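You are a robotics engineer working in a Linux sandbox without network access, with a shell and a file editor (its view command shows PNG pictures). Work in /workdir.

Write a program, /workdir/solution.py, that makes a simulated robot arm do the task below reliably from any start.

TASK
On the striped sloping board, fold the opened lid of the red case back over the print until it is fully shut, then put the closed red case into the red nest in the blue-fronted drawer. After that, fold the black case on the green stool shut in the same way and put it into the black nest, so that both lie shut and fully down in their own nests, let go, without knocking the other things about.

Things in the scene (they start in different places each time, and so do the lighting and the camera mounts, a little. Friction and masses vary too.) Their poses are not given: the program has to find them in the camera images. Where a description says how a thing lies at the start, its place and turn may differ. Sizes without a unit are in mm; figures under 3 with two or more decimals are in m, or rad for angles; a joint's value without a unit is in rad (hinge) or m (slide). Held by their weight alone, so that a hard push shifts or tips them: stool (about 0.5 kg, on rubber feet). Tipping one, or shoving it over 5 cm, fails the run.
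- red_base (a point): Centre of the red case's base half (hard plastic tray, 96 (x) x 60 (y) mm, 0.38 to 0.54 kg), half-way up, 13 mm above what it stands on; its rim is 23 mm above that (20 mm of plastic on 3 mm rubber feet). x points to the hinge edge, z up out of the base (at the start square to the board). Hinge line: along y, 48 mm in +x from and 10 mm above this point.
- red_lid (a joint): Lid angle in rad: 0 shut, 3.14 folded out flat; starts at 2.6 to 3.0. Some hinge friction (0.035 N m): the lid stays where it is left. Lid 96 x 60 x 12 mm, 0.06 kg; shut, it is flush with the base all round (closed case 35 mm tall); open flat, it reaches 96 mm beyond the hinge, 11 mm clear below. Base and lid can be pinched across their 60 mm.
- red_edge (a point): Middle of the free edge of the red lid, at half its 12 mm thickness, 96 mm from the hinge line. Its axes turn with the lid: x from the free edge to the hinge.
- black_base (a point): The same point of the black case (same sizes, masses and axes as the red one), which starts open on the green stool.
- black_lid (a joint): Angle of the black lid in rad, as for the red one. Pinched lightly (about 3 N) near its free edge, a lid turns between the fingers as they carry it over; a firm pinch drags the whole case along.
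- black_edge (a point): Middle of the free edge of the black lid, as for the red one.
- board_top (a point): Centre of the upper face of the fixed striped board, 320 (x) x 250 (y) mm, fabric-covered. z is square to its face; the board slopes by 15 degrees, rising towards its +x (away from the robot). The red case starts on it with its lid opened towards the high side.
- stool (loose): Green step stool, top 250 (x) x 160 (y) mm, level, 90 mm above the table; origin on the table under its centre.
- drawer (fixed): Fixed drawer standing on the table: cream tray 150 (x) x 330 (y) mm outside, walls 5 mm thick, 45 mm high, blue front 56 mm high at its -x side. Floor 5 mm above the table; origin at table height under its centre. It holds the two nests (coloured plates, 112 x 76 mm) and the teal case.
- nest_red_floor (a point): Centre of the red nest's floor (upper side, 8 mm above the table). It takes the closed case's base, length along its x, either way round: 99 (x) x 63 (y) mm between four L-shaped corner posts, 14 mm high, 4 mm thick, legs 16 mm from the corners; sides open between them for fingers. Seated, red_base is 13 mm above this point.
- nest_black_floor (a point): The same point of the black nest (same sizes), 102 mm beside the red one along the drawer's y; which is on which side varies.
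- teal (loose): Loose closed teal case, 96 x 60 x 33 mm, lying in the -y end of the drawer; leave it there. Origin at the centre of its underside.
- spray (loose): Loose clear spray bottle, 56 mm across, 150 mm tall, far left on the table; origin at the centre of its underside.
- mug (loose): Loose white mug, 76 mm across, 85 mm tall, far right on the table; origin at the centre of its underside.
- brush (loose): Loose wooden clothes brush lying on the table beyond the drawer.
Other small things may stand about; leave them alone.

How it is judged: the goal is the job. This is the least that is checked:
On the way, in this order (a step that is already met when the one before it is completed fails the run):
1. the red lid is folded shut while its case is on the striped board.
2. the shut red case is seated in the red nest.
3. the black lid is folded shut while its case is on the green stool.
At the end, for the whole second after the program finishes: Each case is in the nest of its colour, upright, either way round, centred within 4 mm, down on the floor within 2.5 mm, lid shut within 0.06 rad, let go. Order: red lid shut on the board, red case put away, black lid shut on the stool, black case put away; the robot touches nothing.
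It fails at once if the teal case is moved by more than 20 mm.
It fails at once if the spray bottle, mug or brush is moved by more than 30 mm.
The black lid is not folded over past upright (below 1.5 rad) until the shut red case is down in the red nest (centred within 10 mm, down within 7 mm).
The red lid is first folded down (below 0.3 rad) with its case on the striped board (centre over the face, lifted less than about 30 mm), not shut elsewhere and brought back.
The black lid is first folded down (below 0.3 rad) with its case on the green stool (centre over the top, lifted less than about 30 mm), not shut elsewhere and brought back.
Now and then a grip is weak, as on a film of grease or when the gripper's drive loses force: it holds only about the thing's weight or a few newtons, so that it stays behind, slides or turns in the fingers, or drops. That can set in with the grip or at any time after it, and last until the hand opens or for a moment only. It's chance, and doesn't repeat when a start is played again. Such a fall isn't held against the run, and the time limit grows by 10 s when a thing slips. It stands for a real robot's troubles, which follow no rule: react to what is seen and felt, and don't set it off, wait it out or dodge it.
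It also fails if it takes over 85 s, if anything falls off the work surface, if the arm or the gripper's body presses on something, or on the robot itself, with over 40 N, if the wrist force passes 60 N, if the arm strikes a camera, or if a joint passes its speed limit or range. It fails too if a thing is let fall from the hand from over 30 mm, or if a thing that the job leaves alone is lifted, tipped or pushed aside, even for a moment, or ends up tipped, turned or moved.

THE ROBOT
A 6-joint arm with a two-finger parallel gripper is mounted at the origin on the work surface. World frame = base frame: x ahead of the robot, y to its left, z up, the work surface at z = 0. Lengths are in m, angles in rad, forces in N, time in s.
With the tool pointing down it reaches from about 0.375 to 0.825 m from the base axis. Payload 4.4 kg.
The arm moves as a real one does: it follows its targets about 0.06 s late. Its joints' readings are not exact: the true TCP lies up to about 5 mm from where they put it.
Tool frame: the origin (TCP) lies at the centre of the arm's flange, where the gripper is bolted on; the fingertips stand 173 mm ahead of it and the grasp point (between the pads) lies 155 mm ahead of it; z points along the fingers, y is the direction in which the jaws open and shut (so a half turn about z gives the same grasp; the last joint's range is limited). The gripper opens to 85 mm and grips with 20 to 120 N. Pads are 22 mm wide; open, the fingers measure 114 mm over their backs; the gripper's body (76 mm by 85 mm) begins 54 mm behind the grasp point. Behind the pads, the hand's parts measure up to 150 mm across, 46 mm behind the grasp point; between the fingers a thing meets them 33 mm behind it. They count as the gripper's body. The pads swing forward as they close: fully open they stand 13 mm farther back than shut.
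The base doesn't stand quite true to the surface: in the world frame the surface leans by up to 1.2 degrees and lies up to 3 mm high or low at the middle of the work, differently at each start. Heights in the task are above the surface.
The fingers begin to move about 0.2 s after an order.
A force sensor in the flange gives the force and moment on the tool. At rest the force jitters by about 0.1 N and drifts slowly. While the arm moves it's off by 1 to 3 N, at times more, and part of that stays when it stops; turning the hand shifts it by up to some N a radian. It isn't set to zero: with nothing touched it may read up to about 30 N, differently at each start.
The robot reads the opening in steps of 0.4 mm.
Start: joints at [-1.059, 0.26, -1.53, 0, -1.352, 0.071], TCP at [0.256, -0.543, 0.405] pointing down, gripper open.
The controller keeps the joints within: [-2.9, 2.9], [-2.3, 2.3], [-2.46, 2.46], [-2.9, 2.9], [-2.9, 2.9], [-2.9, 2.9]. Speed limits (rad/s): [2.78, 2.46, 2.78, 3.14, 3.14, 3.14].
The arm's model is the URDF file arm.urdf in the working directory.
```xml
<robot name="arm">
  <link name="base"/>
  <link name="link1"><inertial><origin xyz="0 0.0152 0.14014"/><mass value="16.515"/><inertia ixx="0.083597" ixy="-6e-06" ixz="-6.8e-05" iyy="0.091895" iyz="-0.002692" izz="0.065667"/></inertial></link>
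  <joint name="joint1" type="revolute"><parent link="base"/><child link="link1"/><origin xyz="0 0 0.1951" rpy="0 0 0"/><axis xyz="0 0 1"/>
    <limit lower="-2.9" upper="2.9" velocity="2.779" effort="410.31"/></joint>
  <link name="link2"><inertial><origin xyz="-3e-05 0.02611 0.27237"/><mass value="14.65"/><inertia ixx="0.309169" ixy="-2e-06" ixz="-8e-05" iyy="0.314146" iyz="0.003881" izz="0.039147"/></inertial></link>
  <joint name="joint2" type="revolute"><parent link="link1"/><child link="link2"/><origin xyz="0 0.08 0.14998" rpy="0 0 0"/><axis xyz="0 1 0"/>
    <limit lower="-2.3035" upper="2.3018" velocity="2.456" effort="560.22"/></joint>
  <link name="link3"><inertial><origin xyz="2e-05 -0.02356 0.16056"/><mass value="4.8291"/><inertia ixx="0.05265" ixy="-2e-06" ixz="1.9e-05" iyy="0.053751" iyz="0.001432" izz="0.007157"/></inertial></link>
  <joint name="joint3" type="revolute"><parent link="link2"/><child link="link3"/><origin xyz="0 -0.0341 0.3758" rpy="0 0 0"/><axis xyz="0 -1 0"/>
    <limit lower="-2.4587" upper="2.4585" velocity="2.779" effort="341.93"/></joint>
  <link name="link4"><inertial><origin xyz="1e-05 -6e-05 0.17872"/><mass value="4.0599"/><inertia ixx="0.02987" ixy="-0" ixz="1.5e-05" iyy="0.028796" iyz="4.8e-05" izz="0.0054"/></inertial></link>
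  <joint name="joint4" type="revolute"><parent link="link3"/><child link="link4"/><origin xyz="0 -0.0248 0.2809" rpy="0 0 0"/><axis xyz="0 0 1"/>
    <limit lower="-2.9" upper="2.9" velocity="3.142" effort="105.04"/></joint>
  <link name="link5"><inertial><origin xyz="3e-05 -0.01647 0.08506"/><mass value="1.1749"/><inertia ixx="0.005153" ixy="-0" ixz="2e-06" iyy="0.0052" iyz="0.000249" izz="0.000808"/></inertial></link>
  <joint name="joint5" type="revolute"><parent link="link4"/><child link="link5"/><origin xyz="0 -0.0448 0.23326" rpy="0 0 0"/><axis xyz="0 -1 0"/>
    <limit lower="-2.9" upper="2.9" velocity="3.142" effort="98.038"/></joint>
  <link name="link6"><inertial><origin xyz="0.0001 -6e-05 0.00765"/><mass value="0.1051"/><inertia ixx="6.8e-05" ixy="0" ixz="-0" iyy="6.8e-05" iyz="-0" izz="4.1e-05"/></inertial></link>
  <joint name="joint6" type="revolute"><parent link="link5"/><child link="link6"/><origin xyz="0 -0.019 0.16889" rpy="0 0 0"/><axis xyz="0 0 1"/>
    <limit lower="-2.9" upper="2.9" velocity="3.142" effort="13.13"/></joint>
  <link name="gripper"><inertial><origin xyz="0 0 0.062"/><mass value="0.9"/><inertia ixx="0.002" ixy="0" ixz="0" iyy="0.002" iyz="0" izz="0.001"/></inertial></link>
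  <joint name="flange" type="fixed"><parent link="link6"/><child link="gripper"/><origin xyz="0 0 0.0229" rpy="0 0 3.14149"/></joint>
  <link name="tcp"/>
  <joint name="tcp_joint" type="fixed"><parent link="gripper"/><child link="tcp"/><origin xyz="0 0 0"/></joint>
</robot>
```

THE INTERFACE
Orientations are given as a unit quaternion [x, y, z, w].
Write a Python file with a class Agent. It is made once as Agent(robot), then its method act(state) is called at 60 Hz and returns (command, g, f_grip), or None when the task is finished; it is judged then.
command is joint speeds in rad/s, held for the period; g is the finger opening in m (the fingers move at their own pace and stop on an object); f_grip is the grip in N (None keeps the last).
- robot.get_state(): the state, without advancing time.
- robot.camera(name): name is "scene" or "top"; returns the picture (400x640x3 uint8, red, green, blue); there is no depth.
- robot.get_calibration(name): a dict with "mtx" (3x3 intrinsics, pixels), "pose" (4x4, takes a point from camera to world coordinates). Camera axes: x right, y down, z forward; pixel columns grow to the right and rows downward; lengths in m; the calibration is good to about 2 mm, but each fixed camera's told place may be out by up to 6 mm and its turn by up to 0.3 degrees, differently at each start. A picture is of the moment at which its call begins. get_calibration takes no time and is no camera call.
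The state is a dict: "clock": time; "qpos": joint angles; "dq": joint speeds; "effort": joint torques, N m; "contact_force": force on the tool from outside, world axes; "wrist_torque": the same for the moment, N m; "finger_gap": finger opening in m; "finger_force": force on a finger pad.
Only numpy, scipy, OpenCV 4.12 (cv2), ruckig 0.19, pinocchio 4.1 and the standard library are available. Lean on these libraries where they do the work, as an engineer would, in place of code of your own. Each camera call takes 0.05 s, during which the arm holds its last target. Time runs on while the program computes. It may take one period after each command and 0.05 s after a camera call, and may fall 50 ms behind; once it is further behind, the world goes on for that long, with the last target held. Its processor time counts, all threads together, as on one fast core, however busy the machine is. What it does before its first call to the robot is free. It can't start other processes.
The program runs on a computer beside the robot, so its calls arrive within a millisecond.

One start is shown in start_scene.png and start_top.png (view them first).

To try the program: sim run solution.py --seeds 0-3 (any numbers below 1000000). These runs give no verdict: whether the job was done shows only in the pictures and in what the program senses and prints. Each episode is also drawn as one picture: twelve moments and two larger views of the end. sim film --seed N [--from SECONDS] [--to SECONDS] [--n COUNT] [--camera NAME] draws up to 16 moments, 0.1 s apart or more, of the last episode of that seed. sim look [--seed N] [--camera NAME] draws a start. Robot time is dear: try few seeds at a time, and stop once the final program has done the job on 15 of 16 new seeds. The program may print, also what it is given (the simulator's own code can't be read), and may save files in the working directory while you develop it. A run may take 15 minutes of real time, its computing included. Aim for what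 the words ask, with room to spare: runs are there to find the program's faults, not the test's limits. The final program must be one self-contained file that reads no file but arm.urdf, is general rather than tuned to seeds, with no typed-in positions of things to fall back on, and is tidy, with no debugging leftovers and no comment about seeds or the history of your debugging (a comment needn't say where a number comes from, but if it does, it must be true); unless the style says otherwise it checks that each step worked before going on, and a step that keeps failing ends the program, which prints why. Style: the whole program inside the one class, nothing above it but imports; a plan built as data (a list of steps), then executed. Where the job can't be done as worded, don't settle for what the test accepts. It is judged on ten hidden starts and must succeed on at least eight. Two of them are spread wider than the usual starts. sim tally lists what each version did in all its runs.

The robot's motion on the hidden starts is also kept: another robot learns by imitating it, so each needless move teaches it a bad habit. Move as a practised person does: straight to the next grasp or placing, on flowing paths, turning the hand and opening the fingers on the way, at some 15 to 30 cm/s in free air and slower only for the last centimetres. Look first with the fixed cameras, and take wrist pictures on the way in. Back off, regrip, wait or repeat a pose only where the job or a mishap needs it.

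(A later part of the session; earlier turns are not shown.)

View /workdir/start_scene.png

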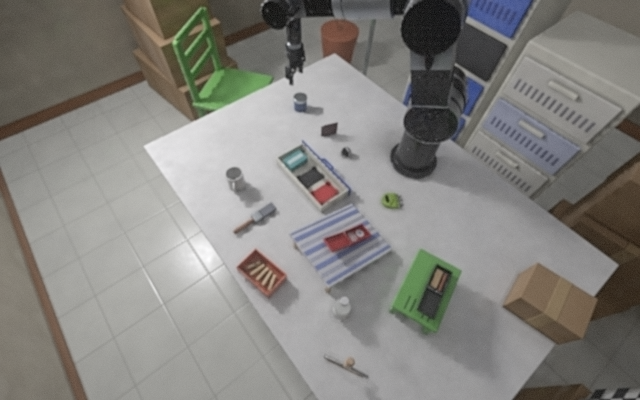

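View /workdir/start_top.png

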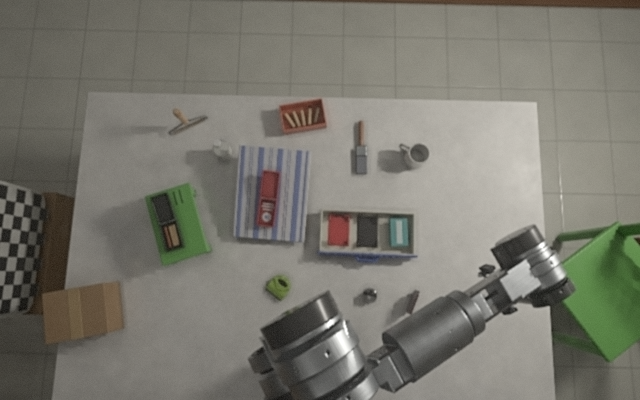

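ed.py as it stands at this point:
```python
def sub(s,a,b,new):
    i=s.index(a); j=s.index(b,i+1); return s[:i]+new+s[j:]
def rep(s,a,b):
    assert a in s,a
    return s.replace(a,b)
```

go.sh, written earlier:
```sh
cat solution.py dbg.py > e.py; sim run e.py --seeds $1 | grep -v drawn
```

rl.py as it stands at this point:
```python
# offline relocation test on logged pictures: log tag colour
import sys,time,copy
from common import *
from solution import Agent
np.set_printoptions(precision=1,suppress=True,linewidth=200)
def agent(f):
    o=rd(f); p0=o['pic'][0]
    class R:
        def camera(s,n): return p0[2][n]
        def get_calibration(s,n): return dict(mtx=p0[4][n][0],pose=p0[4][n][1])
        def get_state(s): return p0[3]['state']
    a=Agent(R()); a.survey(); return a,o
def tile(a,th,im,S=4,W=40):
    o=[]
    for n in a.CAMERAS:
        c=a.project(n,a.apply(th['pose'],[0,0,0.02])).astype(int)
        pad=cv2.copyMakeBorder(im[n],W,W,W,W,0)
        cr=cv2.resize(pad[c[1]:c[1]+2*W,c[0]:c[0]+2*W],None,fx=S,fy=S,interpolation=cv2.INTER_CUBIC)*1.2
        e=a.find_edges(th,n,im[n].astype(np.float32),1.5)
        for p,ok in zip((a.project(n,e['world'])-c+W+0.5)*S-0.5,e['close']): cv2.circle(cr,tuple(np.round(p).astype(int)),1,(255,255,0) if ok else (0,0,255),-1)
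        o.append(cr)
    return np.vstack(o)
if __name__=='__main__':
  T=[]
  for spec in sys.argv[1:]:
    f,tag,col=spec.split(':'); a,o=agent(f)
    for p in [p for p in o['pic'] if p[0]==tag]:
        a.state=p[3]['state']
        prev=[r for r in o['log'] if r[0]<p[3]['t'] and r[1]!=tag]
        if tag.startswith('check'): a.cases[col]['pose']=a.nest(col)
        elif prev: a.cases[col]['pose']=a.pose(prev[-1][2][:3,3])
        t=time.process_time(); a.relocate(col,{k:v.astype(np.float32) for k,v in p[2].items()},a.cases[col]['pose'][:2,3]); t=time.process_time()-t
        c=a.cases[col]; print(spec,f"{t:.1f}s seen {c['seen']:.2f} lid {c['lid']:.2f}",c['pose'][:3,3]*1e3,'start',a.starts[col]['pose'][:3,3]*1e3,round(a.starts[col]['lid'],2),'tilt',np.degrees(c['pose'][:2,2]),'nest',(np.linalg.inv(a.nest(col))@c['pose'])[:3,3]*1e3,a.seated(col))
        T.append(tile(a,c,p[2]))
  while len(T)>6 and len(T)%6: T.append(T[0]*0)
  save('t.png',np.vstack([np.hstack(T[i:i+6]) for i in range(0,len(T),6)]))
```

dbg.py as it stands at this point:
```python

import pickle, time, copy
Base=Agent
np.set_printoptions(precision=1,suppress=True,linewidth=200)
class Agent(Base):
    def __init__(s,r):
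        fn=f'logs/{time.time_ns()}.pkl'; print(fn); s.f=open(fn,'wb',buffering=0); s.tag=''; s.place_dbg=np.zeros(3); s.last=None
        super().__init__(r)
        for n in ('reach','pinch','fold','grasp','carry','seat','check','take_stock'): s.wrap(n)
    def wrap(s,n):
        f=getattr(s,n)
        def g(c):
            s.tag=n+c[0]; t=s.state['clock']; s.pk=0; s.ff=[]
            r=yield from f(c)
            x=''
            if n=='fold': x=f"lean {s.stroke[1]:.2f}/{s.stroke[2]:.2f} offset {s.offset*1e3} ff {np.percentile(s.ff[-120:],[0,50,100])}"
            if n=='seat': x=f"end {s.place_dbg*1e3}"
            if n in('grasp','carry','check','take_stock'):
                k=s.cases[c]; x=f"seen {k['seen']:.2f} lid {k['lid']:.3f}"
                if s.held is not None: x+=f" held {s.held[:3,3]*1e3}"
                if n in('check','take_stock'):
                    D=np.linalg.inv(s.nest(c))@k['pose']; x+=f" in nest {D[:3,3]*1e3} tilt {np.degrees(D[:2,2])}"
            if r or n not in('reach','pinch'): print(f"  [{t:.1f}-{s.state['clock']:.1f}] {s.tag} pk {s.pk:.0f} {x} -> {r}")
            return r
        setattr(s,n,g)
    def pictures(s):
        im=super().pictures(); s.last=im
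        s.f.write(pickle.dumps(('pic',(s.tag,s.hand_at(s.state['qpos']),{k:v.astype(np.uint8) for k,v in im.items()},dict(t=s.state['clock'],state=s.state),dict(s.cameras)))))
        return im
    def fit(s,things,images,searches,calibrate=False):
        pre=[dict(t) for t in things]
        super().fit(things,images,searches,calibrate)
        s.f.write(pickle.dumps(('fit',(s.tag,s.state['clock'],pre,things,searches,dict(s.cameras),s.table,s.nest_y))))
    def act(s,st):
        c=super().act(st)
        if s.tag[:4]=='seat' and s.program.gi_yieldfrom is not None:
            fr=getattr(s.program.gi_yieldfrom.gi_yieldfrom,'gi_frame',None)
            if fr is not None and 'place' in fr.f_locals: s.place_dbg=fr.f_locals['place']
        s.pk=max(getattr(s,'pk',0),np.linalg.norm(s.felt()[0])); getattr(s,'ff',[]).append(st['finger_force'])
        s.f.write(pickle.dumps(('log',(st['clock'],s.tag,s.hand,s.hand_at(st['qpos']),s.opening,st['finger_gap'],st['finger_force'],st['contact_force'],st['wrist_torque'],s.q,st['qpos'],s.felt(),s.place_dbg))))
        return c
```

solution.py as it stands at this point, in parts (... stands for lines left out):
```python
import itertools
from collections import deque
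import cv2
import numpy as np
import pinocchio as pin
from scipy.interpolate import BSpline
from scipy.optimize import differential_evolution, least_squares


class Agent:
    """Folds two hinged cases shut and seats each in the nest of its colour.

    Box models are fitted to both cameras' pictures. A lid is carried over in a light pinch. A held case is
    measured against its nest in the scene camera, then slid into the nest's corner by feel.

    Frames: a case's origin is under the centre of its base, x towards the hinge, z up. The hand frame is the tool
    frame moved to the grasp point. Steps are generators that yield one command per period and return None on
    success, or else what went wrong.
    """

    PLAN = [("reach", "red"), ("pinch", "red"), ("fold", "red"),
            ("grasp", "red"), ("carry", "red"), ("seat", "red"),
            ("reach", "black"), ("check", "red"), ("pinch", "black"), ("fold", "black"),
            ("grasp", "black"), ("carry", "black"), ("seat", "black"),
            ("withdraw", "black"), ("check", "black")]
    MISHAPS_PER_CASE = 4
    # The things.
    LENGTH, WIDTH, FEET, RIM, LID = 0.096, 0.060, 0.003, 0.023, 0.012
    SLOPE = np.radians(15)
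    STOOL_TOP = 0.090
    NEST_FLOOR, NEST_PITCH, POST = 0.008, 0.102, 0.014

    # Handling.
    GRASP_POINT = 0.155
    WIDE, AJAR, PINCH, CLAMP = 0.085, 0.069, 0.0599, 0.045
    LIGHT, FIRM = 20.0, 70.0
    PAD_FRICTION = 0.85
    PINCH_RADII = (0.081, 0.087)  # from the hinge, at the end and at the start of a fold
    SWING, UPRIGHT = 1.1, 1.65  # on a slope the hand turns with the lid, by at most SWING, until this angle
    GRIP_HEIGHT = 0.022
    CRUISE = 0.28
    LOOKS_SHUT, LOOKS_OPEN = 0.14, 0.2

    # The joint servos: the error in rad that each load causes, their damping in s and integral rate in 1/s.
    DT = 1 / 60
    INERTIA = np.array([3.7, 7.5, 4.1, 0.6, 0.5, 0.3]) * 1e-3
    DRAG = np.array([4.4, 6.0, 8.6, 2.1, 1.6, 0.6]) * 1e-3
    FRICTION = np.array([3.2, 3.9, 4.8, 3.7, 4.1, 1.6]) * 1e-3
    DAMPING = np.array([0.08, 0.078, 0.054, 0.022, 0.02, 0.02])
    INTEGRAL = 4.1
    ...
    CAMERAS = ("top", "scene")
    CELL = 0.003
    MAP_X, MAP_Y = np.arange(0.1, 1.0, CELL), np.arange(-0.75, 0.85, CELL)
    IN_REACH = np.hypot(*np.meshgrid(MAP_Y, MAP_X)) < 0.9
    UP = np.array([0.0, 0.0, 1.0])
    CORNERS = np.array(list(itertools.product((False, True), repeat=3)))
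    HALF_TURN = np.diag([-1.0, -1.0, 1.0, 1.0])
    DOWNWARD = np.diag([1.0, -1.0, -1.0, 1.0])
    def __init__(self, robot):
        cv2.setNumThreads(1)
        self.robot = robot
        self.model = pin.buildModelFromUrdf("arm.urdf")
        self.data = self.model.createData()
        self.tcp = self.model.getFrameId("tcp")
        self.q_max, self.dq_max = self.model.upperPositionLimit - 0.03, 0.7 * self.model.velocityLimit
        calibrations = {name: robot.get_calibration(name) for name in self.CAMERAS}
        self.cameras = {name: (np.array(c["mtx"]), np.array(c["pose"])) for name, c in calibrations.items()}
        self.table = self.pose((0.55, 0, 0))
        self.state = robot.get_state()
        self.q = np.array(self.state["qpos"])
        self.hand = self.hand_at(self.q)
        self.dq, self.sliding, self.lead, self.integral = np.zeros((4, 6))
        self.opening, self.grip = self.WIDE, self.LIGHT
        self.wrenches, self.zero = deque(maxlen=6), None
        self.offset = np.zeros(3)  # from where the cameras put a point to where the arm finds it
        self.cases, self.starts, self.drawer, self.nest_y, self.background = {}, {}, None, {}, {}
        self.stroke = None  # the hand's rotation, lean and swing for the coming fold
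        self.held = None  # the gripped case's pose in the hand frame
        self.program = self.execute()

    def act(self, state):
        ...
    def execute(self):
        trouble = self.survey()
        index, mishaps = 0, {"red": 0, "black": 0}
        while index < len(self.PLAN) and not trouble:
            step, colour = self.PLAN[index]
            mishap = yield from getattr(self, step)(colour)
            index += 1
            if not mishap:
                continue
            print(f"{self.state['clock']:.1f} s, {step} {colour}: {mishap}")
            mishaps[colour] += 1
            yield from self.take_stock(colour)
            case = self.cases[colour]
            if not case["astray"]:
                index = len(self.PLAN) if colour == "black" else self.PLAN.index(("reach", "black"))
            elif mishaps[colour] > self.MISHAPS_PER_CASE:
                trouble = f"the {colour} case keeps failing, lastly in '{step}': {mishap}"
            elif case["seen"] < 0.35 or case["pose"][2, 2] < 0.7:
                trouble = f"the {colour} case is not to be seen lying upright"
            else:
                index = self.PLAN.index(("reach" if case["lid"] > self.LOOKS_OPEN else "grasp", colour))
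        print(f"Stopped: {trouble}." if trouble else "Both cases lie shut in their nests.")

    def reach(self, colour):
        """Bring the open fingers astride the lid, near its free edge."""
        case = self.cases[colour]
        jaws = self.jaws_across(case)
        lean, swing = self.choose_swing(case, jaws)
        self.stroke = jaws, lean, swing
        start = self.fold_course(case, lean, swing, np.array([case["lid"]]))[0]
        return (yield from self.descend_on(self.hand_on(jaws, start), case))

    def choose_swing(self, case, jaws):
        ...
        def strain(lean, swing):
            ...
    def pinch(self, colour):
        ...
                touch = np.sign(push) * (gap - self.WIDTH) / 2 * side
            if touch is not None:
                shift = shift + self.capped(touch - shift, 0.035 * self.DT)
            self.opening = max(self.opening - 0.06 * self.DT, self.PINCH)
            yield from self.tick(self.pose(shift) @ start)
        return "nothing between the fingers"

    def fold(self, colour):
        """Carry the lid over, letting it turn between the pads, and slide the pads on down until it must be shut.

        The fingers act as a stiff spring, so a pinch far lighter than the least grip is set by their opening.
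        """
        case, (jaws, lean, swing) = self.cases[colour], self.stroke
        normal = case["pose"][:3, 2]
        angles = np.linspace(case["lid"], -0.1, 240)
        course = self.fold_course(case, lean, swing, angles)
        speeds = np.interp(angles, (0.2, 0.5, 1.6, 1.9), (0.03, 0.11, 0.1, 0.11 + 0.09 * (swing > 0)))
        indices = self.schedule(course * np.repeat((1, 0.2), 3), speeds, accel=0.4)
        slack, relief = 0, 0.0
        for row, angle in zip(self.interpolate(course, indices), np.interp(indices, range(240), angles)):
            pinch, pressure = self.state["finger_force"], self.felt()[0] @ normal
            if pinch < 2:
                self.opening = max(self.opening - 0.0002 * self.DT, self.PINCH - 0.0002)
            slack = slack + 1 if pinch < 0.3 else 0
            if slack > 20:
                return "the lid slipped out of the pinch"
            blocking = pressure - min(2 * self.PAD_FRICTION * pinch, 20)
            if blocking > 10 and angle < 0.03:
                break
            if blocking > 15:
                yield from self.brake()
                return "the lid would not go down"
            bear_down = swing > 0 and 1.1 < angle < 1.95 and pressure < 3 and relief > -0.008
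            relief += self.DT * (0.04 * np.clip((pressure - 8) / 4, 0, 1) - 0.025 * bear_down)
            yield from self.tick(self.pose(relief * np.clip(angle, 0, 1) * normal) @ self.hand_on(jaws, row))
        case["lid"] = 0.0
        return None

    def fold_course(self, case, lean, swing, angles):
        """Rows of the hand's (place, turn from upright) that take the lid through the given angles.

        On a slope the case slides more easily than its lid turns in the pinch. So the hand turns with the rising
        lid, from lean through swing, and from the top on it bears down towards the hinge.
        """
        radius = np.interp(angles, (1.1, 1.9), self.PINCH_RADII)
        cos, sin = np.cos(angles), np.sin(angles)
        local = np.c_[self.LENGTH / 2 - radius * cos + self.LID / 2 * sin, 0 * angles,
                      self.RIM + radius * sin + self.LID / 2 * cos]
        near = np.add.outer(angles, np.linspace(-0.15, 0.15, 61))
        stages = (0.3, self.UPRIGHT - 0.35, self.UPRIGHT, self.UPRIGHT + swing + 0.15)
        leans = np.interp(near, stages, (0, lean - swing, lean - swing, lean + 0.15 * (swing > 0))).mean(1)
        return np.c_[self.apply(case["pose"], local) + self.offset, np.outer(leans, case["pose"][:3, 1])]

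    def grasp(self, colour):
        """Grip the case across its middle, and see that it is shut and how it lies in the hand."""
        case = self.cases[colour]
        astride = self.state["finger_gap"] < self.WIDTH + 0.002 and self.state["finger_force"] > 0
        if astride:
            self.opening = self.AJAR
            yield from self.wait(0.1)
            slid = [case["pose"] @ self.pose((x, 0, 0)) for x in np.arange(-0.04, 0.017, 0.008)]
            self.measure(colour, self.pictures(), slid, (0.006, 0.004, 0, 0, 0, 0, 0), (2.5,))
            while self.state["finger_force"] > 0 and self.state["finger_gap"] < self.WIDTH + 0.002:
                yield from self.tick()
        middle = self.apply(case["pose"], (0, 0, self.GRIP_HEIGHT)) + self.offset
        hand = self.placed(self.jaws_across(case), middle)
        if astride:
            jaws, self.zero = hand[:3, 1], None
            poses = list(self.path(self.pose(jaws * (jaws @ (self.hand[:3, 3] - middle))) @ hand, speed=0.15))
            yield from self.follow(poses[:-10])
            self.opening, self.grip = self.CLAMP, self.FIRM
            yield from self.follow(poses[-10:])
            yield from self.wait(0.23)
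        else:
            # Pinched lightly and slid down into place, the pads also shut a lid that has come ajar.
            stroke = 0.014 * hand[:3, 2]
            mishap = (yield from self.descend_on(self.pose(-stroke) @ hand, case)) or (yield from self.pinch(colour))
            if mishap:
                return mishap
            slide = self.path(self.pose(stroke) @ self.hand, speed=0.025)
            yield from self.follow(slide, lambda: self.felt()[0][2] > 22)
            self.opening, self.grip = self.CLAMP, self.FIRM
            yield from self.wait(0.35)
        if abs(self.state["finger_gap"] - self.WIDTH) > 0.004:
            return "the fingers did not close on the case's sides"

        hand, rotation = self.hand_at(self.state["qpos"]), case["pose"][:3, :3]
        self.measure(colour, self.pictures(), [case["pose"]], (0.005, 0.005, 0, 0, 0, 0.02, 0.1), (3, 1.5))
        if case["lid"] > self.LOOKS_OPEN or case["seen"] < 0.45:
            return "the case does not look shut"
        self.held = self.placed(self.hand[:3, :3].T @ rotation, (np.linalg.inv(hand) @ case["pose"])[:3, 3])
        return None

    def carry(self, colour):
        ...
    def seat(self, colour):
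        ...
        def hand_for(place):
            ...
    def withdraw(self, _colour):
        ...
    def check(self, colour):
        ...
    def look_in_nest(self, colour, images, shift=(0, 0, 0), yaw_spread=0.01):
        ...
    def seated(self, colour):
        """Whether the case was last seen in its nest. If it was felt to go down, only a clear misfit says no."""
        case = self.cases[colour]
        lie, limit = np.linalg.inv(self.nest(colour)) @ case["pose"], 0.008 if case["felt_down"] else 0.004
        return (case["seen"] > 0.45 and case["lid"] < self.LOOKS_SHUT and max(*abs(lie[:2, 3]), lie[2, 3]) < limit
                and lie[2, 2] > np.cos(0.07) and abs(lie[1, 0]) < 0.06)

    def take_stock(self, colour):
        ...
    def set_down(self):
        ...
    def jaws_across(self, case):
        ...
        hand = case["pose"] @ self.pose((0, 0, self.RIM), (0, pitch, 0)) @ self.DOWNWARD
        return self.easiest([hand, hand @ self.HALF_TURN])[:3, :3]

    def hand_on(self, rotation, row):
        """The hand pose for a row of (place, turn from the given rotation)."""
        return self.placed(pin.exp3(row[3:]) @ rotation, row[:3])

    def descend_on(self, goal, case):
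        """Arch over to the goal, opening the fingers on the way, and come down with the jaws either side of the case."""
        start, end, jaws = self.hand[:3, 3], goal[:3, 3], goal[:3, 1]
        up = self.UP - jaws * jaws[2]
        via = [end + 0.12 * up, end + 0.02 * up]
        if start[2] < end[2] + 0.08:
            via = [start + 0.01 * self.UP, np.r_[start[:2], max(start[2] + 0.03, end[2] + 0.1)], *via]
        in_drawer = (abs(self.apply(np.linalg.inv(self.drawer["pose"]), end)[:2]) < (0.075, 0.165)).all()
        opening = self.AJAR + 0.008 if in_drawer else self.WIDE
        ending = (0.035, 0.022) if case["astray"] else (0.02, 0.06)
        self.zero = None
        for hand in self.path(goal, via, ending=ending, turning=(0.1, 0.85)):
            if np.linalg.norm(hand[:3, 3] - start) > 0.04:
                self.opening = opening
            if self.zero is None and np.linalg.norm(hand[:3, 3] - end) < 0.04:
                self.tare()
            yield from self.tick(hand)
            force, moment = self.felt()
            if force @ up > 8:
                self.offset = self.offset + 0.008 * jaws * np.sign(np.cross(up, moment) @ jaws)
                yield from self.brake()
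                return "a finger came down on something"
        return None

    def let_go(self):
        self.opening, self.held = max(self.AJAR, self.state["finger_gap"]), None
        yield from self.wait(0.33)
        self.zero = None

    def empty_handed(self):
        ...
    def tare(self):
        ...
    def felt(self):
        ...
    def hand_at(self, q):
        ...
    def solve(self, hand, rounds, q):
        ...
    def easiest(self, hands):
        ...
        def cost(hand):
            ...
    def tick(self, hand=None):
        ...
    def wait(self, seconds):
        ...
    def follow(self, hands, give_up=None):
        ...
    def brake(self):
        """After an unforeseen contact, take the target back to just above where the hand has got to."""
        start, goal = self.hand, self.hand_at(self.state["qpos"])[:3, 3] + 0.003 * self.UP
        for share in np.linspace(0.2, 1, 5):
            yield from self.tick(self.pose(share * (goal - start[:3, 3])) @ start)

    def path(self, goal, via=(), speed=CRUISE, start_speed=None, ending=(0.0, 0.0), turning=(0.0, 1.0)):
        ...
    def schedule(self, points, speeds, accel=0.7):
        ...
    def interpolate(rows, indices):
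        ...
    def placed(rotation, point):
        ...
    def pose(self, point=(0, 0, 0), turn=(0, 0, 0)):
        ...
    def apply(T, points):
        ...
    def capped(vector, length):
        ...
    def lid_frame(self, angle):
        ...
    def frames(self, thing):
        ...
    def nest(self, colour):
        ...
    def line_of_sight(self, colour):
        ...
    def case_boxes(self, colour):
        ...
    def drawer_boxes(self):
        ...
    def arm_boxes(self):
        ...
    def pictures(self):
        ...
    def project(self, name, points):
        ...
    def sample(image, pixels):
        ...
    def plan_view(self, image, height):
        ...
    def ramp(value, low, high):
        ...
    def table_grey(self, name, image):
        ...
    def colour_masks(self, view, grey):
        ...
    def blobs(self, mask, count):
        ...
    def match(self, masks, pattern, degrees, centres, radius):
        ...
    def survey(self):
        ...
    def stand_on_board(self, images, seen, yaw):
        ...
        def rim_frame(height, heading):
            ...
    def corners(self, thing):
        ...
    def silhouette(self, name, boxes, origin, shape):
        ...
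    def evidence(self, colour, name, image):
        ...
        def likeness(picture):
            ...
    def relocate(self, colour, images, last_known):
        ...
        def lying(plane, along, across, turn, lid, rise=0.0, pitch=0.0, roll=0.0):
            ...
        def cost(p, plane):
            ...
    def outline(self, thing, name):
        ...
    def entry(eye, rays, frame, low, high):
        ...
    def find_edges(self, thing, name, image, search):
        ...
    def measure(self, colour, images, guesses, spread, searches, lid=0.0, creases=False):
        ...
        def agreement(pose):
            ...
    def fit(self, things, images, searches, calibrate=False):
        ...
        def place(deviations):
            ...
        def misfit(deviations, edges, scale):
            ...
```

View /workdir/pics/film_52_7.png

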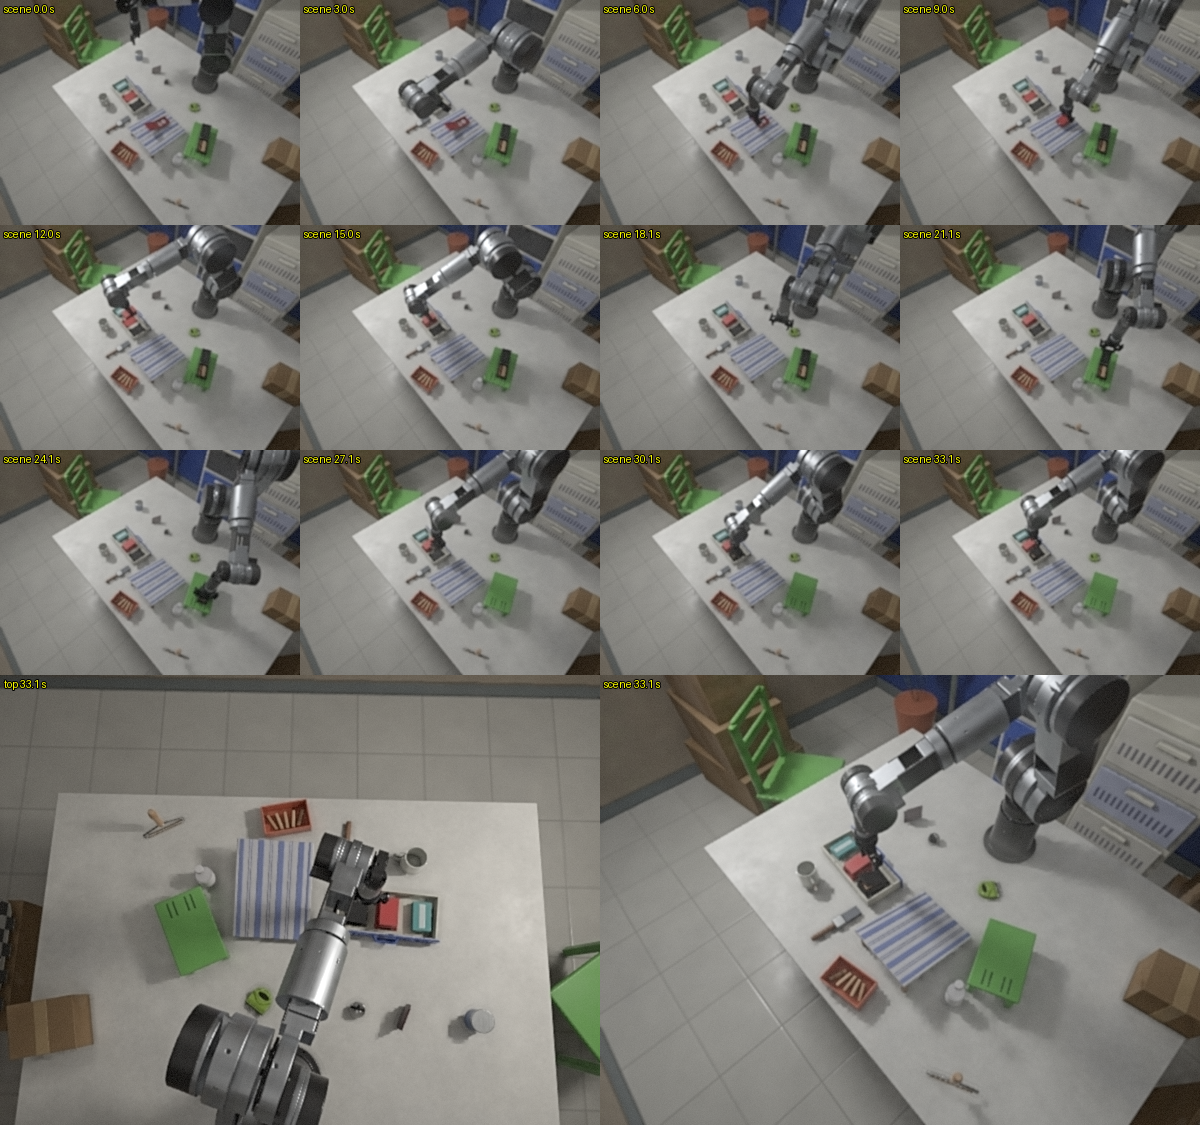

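```bash
cd /workdir && cat > z.py <<'E'
from rl import *
T=[]
for f in sys.argv[1:]:
    o=rd(f); t=[]
    a=Agent.__new__(Agent)
    for tag in ('graspb','carryb','checkb'):
        p=[p for p in o['pic'] if p[0]==tag][-1]; fit=[x for x in o['fit'] if x[0]==tag][-1]; a.cameras=fit[5]
        c=a.project('scene',a.apply(fit[3][0]['pose'],[0,0,0.02])).astype(int); W=20
        t.append(cv2.resize(p[2]['scene'][c[1]-W:c[1]+W,c[0]-W:c[0]+W],None,fx=8,fy=8,interpolation=cv2.INTER_CUBIC)*1.8)
    T.append(np.vstack(t))
save('t.png',np.hstack(T))
E
python z.py 686433 580255 771491 732102 818313 885604
```

View /workdir/t.png

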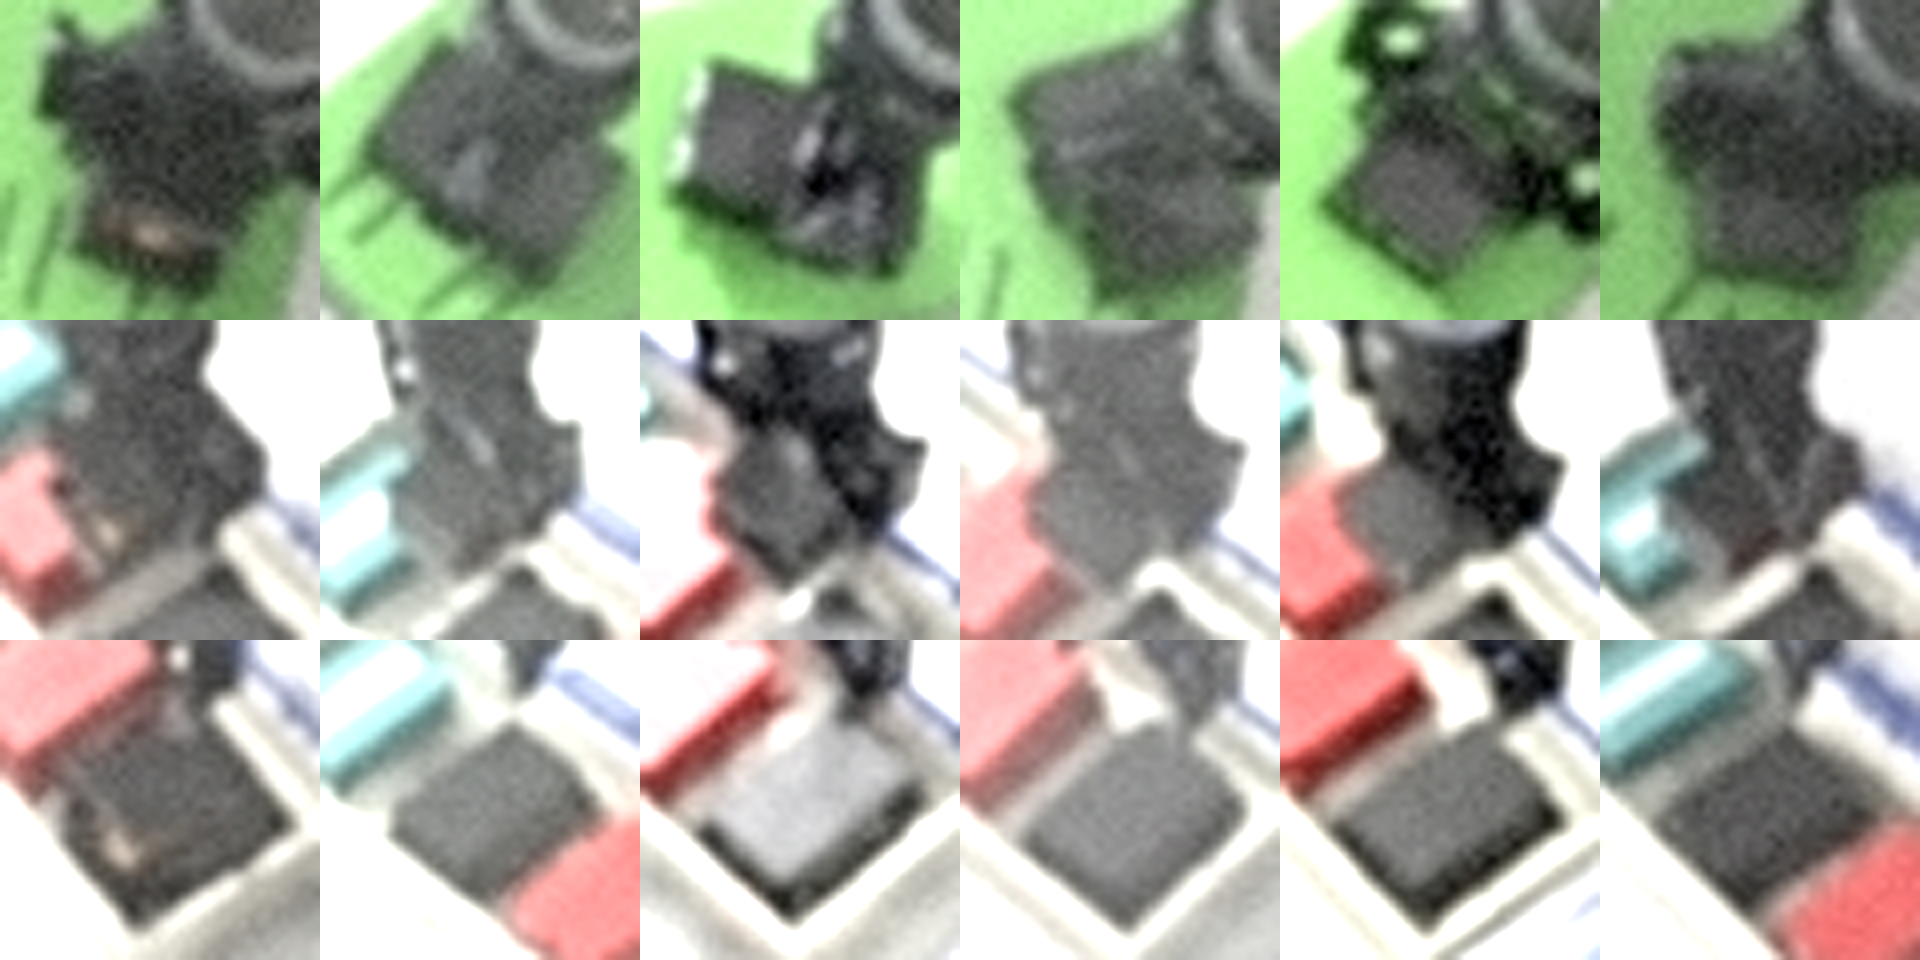

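```bash
cd /workdir && cat > tp.py <<'E'
from rl import *
for f in sorted(glob.glob('logs/*.pkl'))[-14:]:
    f=f[-10:-4]; a,o=agent(f)
    for col in('red','black'):
        L=[r for r in o['log'] if r[1]=='fold'+col[0]][-75:]
        if len(L)<75: continue
        Ti=np.linalg.inv(a.starts[col]['pose'])
        z=np.array([a.apply(Ti,r[3][:3,3])[2]-0.023 for r in L])*1e3; ff=np.array([r[6] for r in L]); P=np.array([r[11][0]@a.starts[col]['pose'][:3,2] for r in L])
        zs=np.arange(34,-3,-3)
        print(f,col[0],' '.join(f"{np.interp(-x,np.maximum.accumulate(-z),ff):4.1f}/{np.interp(-x,np.maximum.accumulate(-z),P):<3.0f}" if x>z.min() else '   -    ' for x in zs))
print(' '*8,' '.join(f"{x:6d}  " for x in zs))
E
python tp.py
```

```text
963946 r  4.9/5    4.5/5    4.4/5    4.3/4    3.8/3    3.6/2    3.7/2    3.9/3    4.1/4    4.5/4    5.0/4    5.4/5      -    
963946 b  3.5/2    3.5/2    3.6/2    3.6/2    3.6/1    3.6/1    4.0/3    4.7/5    4.9/5    4.9/5    5.1/5    5.4/6      -    
377776 r  6.6/6    5.3/5    5.1/5    5.5/4    5.4/2    6.3/3    5.9/3    5.8/3    6.9/4    8.0/6    8.7/8    9.6/10     -    
377776 b  3.3/2    3.3/2    3.4/2    3.5/2    3.6/2    3.5/2    4.6/5    4.7/5    4.8/5    4.9/5    5.1/6    5.7/7      -    
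753170 r  3.4/6    3.4/7    3.3/6    3.5/4    3.9/3    3.4/3    3.4/4    4.1/8    5.4/11   5.7/12   6.2/11   7.4/12     -    
753170 b  3.5/2    3.4/2    3.3/2    3.2/2    3.1/2    3.1/2    3.3/2    3.5/2    3.9/3    4.3/4    4.7/5    5.2/6      -    
145639 r  3.9/4    4.3/4    3.9/5    4.1/5    3.8/4    3.8/4    4.1/5    5.3/8    5.3/7    5.3/7    5.9/7    6.9/7    7.5/8  
818313 r  4.2/2    4.1/2    4.4/1    4.0/2    3.9/2    3.8/2    3.7/2    3.9/3    3.2/2    3.4/2    3.8/3    4.5/4      -    
818313 b  3.3/2    3.3/2    3.3/2    3.4/2    3.5/2    3.6/1    4.6/4    4.3/5    4.4/5    4.8/5    5.0/5    5.8/7      -    
581051 r  3.5/2    3.5/2    3.6/2    3.6/2    3.6/2    3.3/1    4.3/5    5.5/7    6.6/6    6.5/7    6.8/7    7.3/8      -    
581051 b  2.9/1    3.0/1    3.1/1    3.1/1    3.1/1    3.7/2    4.1/2    4.5/3    4.9/4    5.4/5    5.9/6    6.4/7      -    
885604 r  3.0/0    2.9/1    2.9/1    2.9/0    3.0/-2   3.0/0    3.1/1    3.4/1    4.0/2    4.8/2    4.9/3    5.3/3      -    
885604 b  5.7/2    5.2/1    4.8/1    4.3/1    4.7/2    3.0/1    3.3/2    3.7/3    4.1/3    5.3/5    6.6/7    8.6/10     -    
689600 r  3.0/2    3.2/3    3.4/3    3.3/2    3.2/2    2.9/2    3.0/3    3.3/3    3.2/2    5.1/2    6.6/6    7.7/9      -    
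689600 b  4.0/2    4.1/2    4.1/2    4.1/2    4.0/2    4.8/4    5.4/7    5.0/6    5.1/7    5.0/7    5.2/7    6.1/9      -    
530262 r  3.4/4    3.3/4    3.4/3    4.1/3    4.5/3    4.4/4    4.9/5    5.3/5    5.4/5    4.8/4    4.9/5    5.2/6      -    
530262 b  7.3/4    7.6/3    8.0/2    7.8/3    6.6/2    6.6/3    7.0/4    7.7/5    8.2/7    8.7/8    9.6/10  10.2/11     -    
253118 r  6.5/6    6.4/6    6.5/6    6.6/5    6.7/4    6.4/5    5.9/4    6.4/5    8.3/9    8.6/8    9.3/9   10.0/10     -    
253118 b  3.1/4    3.3/4    3.7/4    3.9/4    6.5/7    9.4/16     -        -        -        -        -        -        -    
732102 r  3.9/1    3.9/2    3.8/1    3.8/1    3.9/-0   4.1/0    4.2/2    4.5/2    4.6/3    4.8/3    5.2/4      -        -    
732102 b  4.0/2    3.8/2    3.7/2    3.6/1    4.1/1    3.3/2    3.7/2    4.0/3    4.4/3    5.4/5    6.6/7    7.8/9      -    
686433 r  4.8/5    4.7/5    4.7/4    4.5/5    4.4/4    5.0/4    5.5/4    6.2/4    7.2/6    7.4/6    7.7/7    7.9/7      -    
686433 b  3.5/5    3.9/5    4.0/4    6.4/6    6.4/13  10.6/17  13.8/26     -        -        -        -        -        -    
580255 r  3.1/2    3.4/3    3.7/3    3.5/2    3.3/1    3.2/3    3.5/4    4.0/5    3.6/3    3.7/4    4.0/5    4.9/10     -    
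580255 b  6.5/4    6.7/3    7.1/3    7.0/3    6.3/2    6.9/4    8.1/6    8.5/6    9.1/8    9.8/10  10.3/11  10.8/12     -    
771491 r  4.6/4    4.6/4    4.7/3    4.4/3    4.0/4    3.7/3    4.0/3    4.3/5    3.7/5    4.0/5    4.5/6    4.6/6    6.1/12 
771491 b  8.1/5    7.9/5    7.8/4    7.9/4    8.3/4    8.5/3    9.8/6   11.3/8   12.7/11  14.1/14  15.5/16     -        -    
             34       31       28       25       22       19       16       13       10        7        4        1       -2
```

```bash
cd /workdir && cat > gr.py <<'E'
from rl import *
for f in sorted(glob.glob('logs/*.pkl'))[-10:]:
    f=f[-10:-4]; a,o=agent(f)
    for col in('red','black'):
        P=[p for p in o['pic'] if p[0]=='grasp'+col[0]][:2]; F=[x for x in o['fit'] if x[0]=='carry'+col[0]]
        if len(P)<2 or not F: continue
        pc=[p for p in o['pic'] if p[0]=='carry'+col[0]][0]
        ref=P[1][1]@np.linalg.inv(pc[1])@F[0][3][0]['pose']; c=a.cases[col]; S=a.starts[col]['pose']; out=''
        for cr in(False,True):
            a.state=P[0][3]['state']; im={k:v.astype(np.float32) for k,v in P[0][2].items()}
            a.measure(col,im,[S@a.pose((x,0,0)) for x in np.arange(-0.04,0.017,0.008)],(0.006,0.004,0,0,0,0,0),(2.5,),creases=cr); x1=(np.linalg.inv(S)@c['pose'])[:2,3]*1e3
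            a.state=P[1][3]['state']; im={k:v.astype(np.float32) for k,v in P[1][2].items()}
            a.measure(col,im,[c['pose']],(0.005,0.005,0,0,0,0.02,0.1),(3,1.5),creases=cr)
            out+=f" | {x1} {(np.linalg.inv(S)@c['pose'])[:2,3]*1e3} seen {c['seen']:.2f} lid {c['lid']:5.2f}"
        print(f,col[0],out,'| ref',(np.linalg.inv(S)@ref)[:3,3]*1e3)
E
sed -i 's/precision=1,/precision=0,floatmode="fixed",sign=" ",/' rl.py; python gr.py;  sed -i 's/precision=0,floatmode="fixed",sign=" ",/precision=1,/' rl.py
```

```text
818313 r  | [-6. -1.] [-6. -0.] seen 0.89 lid -0.09 | [-6. -0.] [-5. -0.] seen 0.84 lid  0.03 | ref [-3. -1. -0.]
818313 b  | [-1.  0.] [-1. -0.] seen 0.95 lid -0.05 | [-0.  0.] [-1. -0.] seen 0.70 lid  0.07 | ref [-3. -4.  0.]
581051 r  | [-7. -0.] [-4. -0.] seen 0.87 lid -0.03 | [-1.  0.] [-3.  1.] seen 0.71 lid -0.01 | ref [ 1.  3.  0.]
581051 b  | [ 2.  0.] [ 2.  1.] seen 0.77 lid -0.03 | [ 2.  1.] [ 2.  0.] seen 0.58 lid -0.07 | ref [ 4. -3.  2.]
885604 r  | [-0. -1.] [-2. -2.] seen 0.95 lid -0.00 | [ 0. -0.] [-2. -2.] seen 0.70 lid  0.00 | ref [ 2. -3.  0.]
885604 b  | [ 1. -1.] [ 4. -1.] seen 0.82 lid  0.03 | [ 1. -1.] [ 4. -1.] seen 0.56 lid  0.02 | ref [ 1.  3.  1.]
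689600 r  | [-9. -1.] [-7. -1.] seen 0.90 lid -0.02 | [-6. -0.] [-6. -1.] seen 0.73 lid  0.07 | ref [-8. -2.  1.]
689600 b  | [ 1.  0.] [ 1. -0.] seen 0.79 lid  0.03 | [ 1.  0.] [ 1. -0.] seen 0.74 lid  0.07 | ref [ 0. -1. -1.]
530262 r  | [-15.  -1.] [-11.  -1.] seen 0.90 lid -0.02 | [-2.  1.] [-8.  1.] seen 0.66 lid -0.05 | ref [-8. -1.  1.]
530262 b  | [ 1. -1.] [ 0.  1.] seen 0.69 lid  0.05 | [ 1. -0.] [ 1.  1.] seen 0.56 lid  0.07 | ref [ 2.  2.  1.]
253118 r  | [-16.  -2.] [-15.  -1.] seen 0.89 lid -0.04 | [-15.  -0.] [-14.   0.] seen 0.79 lid  0.04 | ref [-12.   0.  -1.]
732102 r  | [-16.  -1.] [-7. -1.] seen 0.46 lid -0.08 | [ 0.  1.] [-0.  2.] seen 0.69 lid  0.03 | ref [-15.   4.  -1.]
732102 b  | [ 2. -1.] [ 5. -1.] seen 0.67 lid  0.02 | [ 2. -1.] [ 5. -1.] seen 0.50 lid  0.00 | ref [ 9. -2.  1.]
686433 r  | [-18.  -1.] [-19.  -1.] seen 0.95 lid -0.05 | [-16.  -0.] [-18.  -0.] seen 0.77 lid  0.00 | ref [-17.   0.  -0.]
686433 b  | [-0. -3.] [ 0. -4.] seen 0.84 lid -0.09 | [-1. -3.] [-0. -4.] seen 0.62 lid  0.11 | ref [ 4. -0.  1.]
580255 r  | [-7. -0.] [-7. -0.] seen 0.87 lid -0.05 | [-2.  1.] [-5.  1.] seen 0.63 lid -0.02 | ref [-3. -1.  0.]
580255 b  | [ 0. -0.] [-1.  2.] seen 0.76 lid  0.08 | [ 1. -0.] [-0.  2.] seen 0.59 lid  0.11 | ref [ 1.  2.  1.]
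771491 r  | [-19.  -1.] [-8. -1.] seen 0.64 lid -0.00 | [-6. -1.] [-4. -2.] seen 0.82 lid -0.01 | ref [-5. -1. -0.]
771491 b  | [-5. -1.] [-4. -1.] seen 0.80 lid -0.02 | [-6. -1.] [-4. -1.] seen 0.56 lid -0.04 | ref [ 2. -6.  1.]
```

```bash
cd /workdir && cp solution.py v13.py && cat > p9.py <<'E'
from ed import *
s=open('solution.py').read()
s=sub(s,'    PLAN = [','    MISHAPS','''    PLAN = [("reach", "red"), ("pinch", "red"), ("fold", "red"), ("press", "red"),
            ("grasp", "red"), ("carry", "red"), ("seat", "red"),
            ("reach", "black"), ("check", "red"), ("pinch", "black"), ("fold", "black"), ("press", "black"),
            ("grasp", "black"), ("carry", "black"), ("seat", "black"),
            ("withdraw", "black"), ("check", "black")]
''')
s=rep(s,'''A lid is carried over in a light pinch. A held case is
    measured against its nest in the scene camera, then slid into the nest's corner by feel.''','''A lid is carried over in a light pinch and pressed home
    with the fingertips. A held case is measured against its nest in the scene camera, then slid into the nest's
    corner by feel.''')
s=sub(s,'    GRASP_POINT =','    PINCH_RADII','''    GRASP_POINT, TIPS = 0.155, 0.018
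    WIDE, AJAR, PINCH, NARROW = 0.085, 0.071, 0.0599, 0.044
    LIGHT, FIRM = 20.0, 70.0
''')
s=sub(s,'    GRIP_HEIGHT =','    # The joint servos','''    RELEASE = 0.35  # the lid angle at which the pinch ends
    GRIP_HEIGHT = 0.022
    CRUISE, FEELING = 0.28, 0.02

''')
s=rep(s,'''self.PLAN.index(("reach" if case["lid"] > self.LOOKS_OPEN else "grasp", colour))''','''self.PLAN.index(("reach" if case["lid"] > self.RELEASE + 0.2 else "press", colour))''')
s=rep(s,'''        return (yield from self.descend_on(self.hand_on(jaws, start), case))
''','''        ending = (0.035, self.FEELING) if case["astray"] else (0.02, 0.06)
        return (yield from self.straddle(self.hand_on(jaws, start), ending))
''')
s=sub(s,'    def fold(self','    def fold_course','''    def fold(self, colour):
        """Carry the lid over, letting it turn between the pads, and let go before the fingertips reach the base.

        The fingers act as a stiff spring, so a pinch far lighter than the least grip is set by their opening.
        """
        case, (jaws, lean, swing) = self.cases[colour], self.stroke
        normal = case["pose"][:3, 2]
        angles = np.linspace(case["lid"], self.RELEASE, 240)
        course = self.fold_course(case, lean, swing, angles)
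        speeds = np.interp(angles, (0.5, 1.6, 1.9), (0.12, 0.1, 0.11 + 0.09 * (swing > 0)))
        indices = self.schedule(course * np.repeat((1, 0.2), 3), speeds, accel=0.4)
        slack, relief = 0, 0.0
        for period, (angle, *row) in enumerate(self.interpolate(np.c_[angles, course], indices)):
            pinch, pressure = self.state["finger_force"], self.felt()[0] @ normal
            if period > len(indices) - 12:
                self.opening = self.AJAR
            elif pinch < 2:
                self.opening = max(self.opening - 0.0002 * self.DT, self.PINCH - 0.0002)
            slack = slack + 1 if pinch < 0.3 else 0
            if slack > 20:
                return "the lid slipped out of the pinch"
            if pressure > 22:
                yield from self.brake()
                return "the lid would not go down"
            bear_down = swing > 0 and 1.1 < angle < 1.95 and pressure < 3 and relief > -0.008
            relief += self.DT * (0.04 * np.clip((pressure - 8) / 4, 0, 1) - 0.025 * bear_down)
            yield from self.tick(self.pose(relief * min(angle, 1) * normal) @ self.hand_on(jaws, np.array(row)))
        case["lid"] = self.RELEASE
        return None

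''')
s=sub(s,'    def grasp(self','''        if abs(self.state["finger_gap"] - self.WIDTH) > 0.004''','''    def press(self, colour):
        """Narrow the fingers above the lid and push it home with their tips, which also tells the case's height."""
        case = self.cases[colour]
        jaws, doubt = self.jaws_across(case), 0.018 if case["astray"] else 0.011
        up, start = -jaws[:, 2], self.hand[:3, 3]
        touch = self.apply(case["pose"], (-0.008, 0, self.RIM + self.LID)) + self.offset
        touch += (self.TIPS + 0.011 * abs(case["pose"][:3, 0] @ up)) * up
        via = [start + 0.036 * up, touch + 0.036 * up, touch] if np.linalg.norm(start - touch) < 0.06 else None
        goal = self.placed(jaws, touch - 1.5 * doubt * up)
        if not (yield from self.come_down(goal, self.NARROW, (2.5 * doubt, self.FEELING), 4, via)):
            return "the fingertips did not meet the lid"
        if self.state["finger_gap"] > self.WIDTH - 0.005:
            return "the lid got caught between the fingers"
        self.offset = self.offset + up * (up @ (self.hand[:3, 3] - touch) - self.BACK_OFF)
        case["lid"] = 0.0
        return None

    def grasp(self, colour):
        """Grip the case across its middle, and see that it is shut and how it lies in the hand."""
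        case = self.cases[colour]
        self.opening = self.spread_at(self.hand) if case["astray"] else self.AJAR
        yield from self.tick()
        if not case["astray"]:
            slid = [case["pose"] @ self.pose((x, 0, 0)) for x in np.arange(-0.04, 0.017, 0.008)]
            self.measure(colour, self.pictures(), slid, (0.006, 0.002, 0, 0, 0, 0, 0), (2.5,), creases=True)
        for _ in range(60):
            if self.state["finger_gap"] > self.opening - 0.01:
                break
            yield from self.tick()
        jaws, start = self.jaws_across(case), self.hand[:3, 3]
        step = (self.apply(case["pose"], (0, 0, self.GRIP_HEIGHT)) + self.offset - start) @ jaws * (1, 0, 1)
        goal, via = self.placed(jaws, start + jaws @ step), [start + jaws[:, 0] * step[0]]
        if case["astray"]:
            mishap = (yield from self.straddle(goal, (0.04, self.FEELING), via)) or (yield from self.pinch(colour))
            if mishap:
                return mishap
            last_stretch = [None] * 6
        else:
            self.zero, hands = None, list(self.path(goal, via, speed=0.15))
            yield from self.follow(hands[:-10])
            last_stretch = hands[-10:]
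        self.opening, self.grip = self.NARROW, self.FIRM
        for hand in last_stretch + [None] * 14:
            yield from self.tick(hand)
''')
s=rep(s,'''(0.005, 0.005, 0, 0, 0, 0.02, 0.1), (3, 1.5))
        if case["lid"] > self.LOOKS_OPEN or case["seen"] < 0.45:''','''(0.005, 0.005, 0, 0, 0, 0.02, 0.1), (3, 1.5),
                     creases=True)
        if case["lid"] > 0.2 or case["seen"] < 0.3:''')
s=rep(s,'case["lid"] < self.LOOKS_SHUT','case["lid"] < 0.14')
s=sub(s,'    def descend_on','    def let_go','''    def come_down(self, goal, opening, ending, limit, via=None):
        """Arch over to the goal, setting the fingers on the way. If the force passes the limit, stop and return True."""
        start, end, jaws = self.hand[:3, 3], goal[:3, 3], goal[:3, 1]
        up = self.UP - jaws * jaws[2]
        if via is None:
            via = [end + 0.12 * up, end + ending[0] * up]
            if start[2] < end[2] + 0.08:
                via = [start + 0.01 * self.UP, np.r_[start[:2], max(start[2] + 0.03, end[2] + 0.1)], *via]
        hands = list(self.path(goal, via, ending=ending, turning=(0.1, 0.8)))
        left = np.cumsum(np.linalg.norm(np.diff([hand[:3, 3] for hand in hands[::-1]], axis=0), axis=1))[::-1]
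        self.zero = None
        for hand, to_go in zip(hands[1:], left):
            if left[0] - to_go > (0.01 if opening < self.opening else 0.04):
                self.opening = opening
            if self.zero is None and to_go < max(ending[0] + 0.004, 0.04 * (limit > 5)):
                self.tare()
            yield from self.tick(hand)
            if self.felt()[0] @ up > limit:
                self.knock = self.felt()[1]
                yield from self.brake()
                return True
        return False

    def straddle(self, goal, ending, via=None):
        """Come down with a finger on either side of a case; if one lands on it, aim that way the next time."""
        if not (yield from self.come_down(goal, self.spread_at(goal), ending, 8, via)):
            return None
        jaws = goal[:3, 1]
        self.offset = self.offset + 0.008 * jaws * np.sign(np.cross(self.UP, self.knock) @ jaws)
        return "a finger came down on something"

    def spread_at(self, hand):
        """The widest opening there is room for."""
        in_drawer = (abs((np.linalg.inv(self.drawer["pose"]) @ hand)[:2, 3]) < (0.075, 0.165)).all()
        return 0.077 if in_drawer else self.WIDE

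''')
s=rep(s,'''    CRUISE, FEELING = 0.28, 0.02
''','''    CRUISE, FEELING = 0.28, 0.02
    BACK_OFF = 0.003
''')
s=rep(s,'[:3, 3] + 0.003 * self.UP','[:3, 3] + self.BACK_OFF * self.UP')
s=rep(s,"After an unforeseen contact","After a contact")
s=rep(s,'''self.wrenches, self.zero = deque(maxlen=6), None
''','''self.wrenches, self.zero = deque(maxlen=6), None
        self.knock = None  # the moment at the last touch from above
''')
s=rep(s,'self.opening, self.held = max(self.AJAR,','self.opening, self.held = max(self.AJAR - 0.002,')
open('solution.py','w').write(s)
d=open('dbg.py').read()
d=rep(d,"'fold','grasp'","'fold','press','grasp'")
d=rep(d,"            if n=='seat'","            if n=='press': x=f'offset {s.offset*1e3}'\n            if n=='seat'")
open('dbg.py','w').write(d)
E
python p9.py; sh go.sh 7-8
```

```text
seed 7: ran (43.36 s, 1.01 s of it while the program computed)
  peaks (forces smoothed over 0.04 s; joint_speed as a share of its limit): {'wrist_N': 38.48, 'joint_speed': 0.52}
  printed:
    logs/1799222835510054805.pkl
      [5.0-8.2] foldr pk 15 lean 0.61/1.10 offset [-0.2 -2.3 -0. ] ff [4.6 6.4 8.4] -> None
      [8.2-9.9] pressr pk 13 offset [-0.2 -2.3 -3.2] -> None
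      [9.9-11.1] graspr pk 6 seen 0.73 lid -0.043 held [ 5.7 -1.7 17.7] -> None
      [11.1-13.3] carryr pk 0 seen 0.84 lid 0.000 held [ 7.5 -3.4 16.9] -> None
      [13.3-17.1] seatr pk 21 end [-1.6 -0.1  0.4] -> None
      [21.1-21.1] checkr pk 1 seen 0.94 lid -0.025 in nest [ 0.  -1.5 -0.7] tilt [-0.  0.] -> None
      [21.9-24.2] foldb pk 10 lean 0.00/0.00 offset [ 1.5 -5.1 -3.2] ff [3.6 5.4 7.4] -> None
      [24.2-25.7] pressb pk 23 offset [ 1.5 -5.1 -3.2] -> the lid got caught between the fingers
    25.7 s, press black: the lid got caught between the fingers
      [25.7-28.4] take_stockb pk 11 seen 0.65 lid -0.085 in nest [-143.3  538.1   88.2] tilt [-0.  0.] -> None
      [28.4-31.8] pressb pk 18 offset [ 1.5 -5.1  2.5] -> None
      [31.8-35.1] pinchb pk 36 seen 0.62 lid 0.012 held [ 0.8 -7.1 25.3] -> None
      [35.1-38.1] carryb pk 0 seen 0.72 lid 0.000 held [ 1.6 -7.  24.1] -> None
      [38.1-40.9] seatb pk 12 end [-0.1  3.5  6.2] -> None
      [41.9-42.0] checkb pk 0 seen 0.68 lid -0.042 in nest [-2.1 -6.6  0.8] tilt [-0.  0.] -> None
    Both cases lie shut in their nests.
seed 8: ran (34.98 s, 0.38 s of it while the program computed)
  peaks (forces smoothed over 0.04 s; joint_speed as a share of its limit): {'wrist_N': 40.09, 'joint_speed': 0.54}
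  printed:
    logs/1799222835516956846.pkl
      [5.0-8.2] foldr pk 11 lean 0.32/0.90 offset [-0.   1.2  0. ] ff [3.  4.2 5.9] -> None
      [8.2-9.8] pressr pk 21 offset [-0.   1.2  0.4] -> None
      [9.8-10.9] graspr pk 10 seen 0.63 lid 0.006 held [ 4.8  0.4 21.4] -> None
      [10.9-12.9] carryr pk 0 seen 0.83 lid 0.000 held [ 6.   2.2 19.8] -> None
      [12.9-16.6] seatr pk 22 end [ 0.6 -0.9 -0.7] -> None
      [20.1-20.1] checkr pk 2 seen 0.99 lid 0.028 in nest [ 0.8  0.  -2.6] tilt [-0. -0.] -> None
      [20.8-23.2] foldb pk 7 lean 0.00/0.00 offset [-2.3  0.9  0.4] ff [3.1 4.6 5.7] -> None
      [23.2-24.6] pressb pk 21 offset [-2.3  0.9  3.2] -> None
      [24.6-25.9] graspb pk 13 seen 0.60 lid 0.015 held [-7.4  1.5 27. ] -> None
      [25.9-29.2] carryb pk 0 seen 0.78 lid 0.000 held [-6.7  0.8 27.3] -> None
      [29.2-32.5] seatb pk 11 end [-1.4 -1.2  0.7] -> None
      [33.6-33.6] checkb pk 0 seen 0.83 lid -0.007 in nest [ 0.5 -1.   0.7] tilt [-0. -0.] -> None
    Both cases lie shut in their nests.
2 run
```

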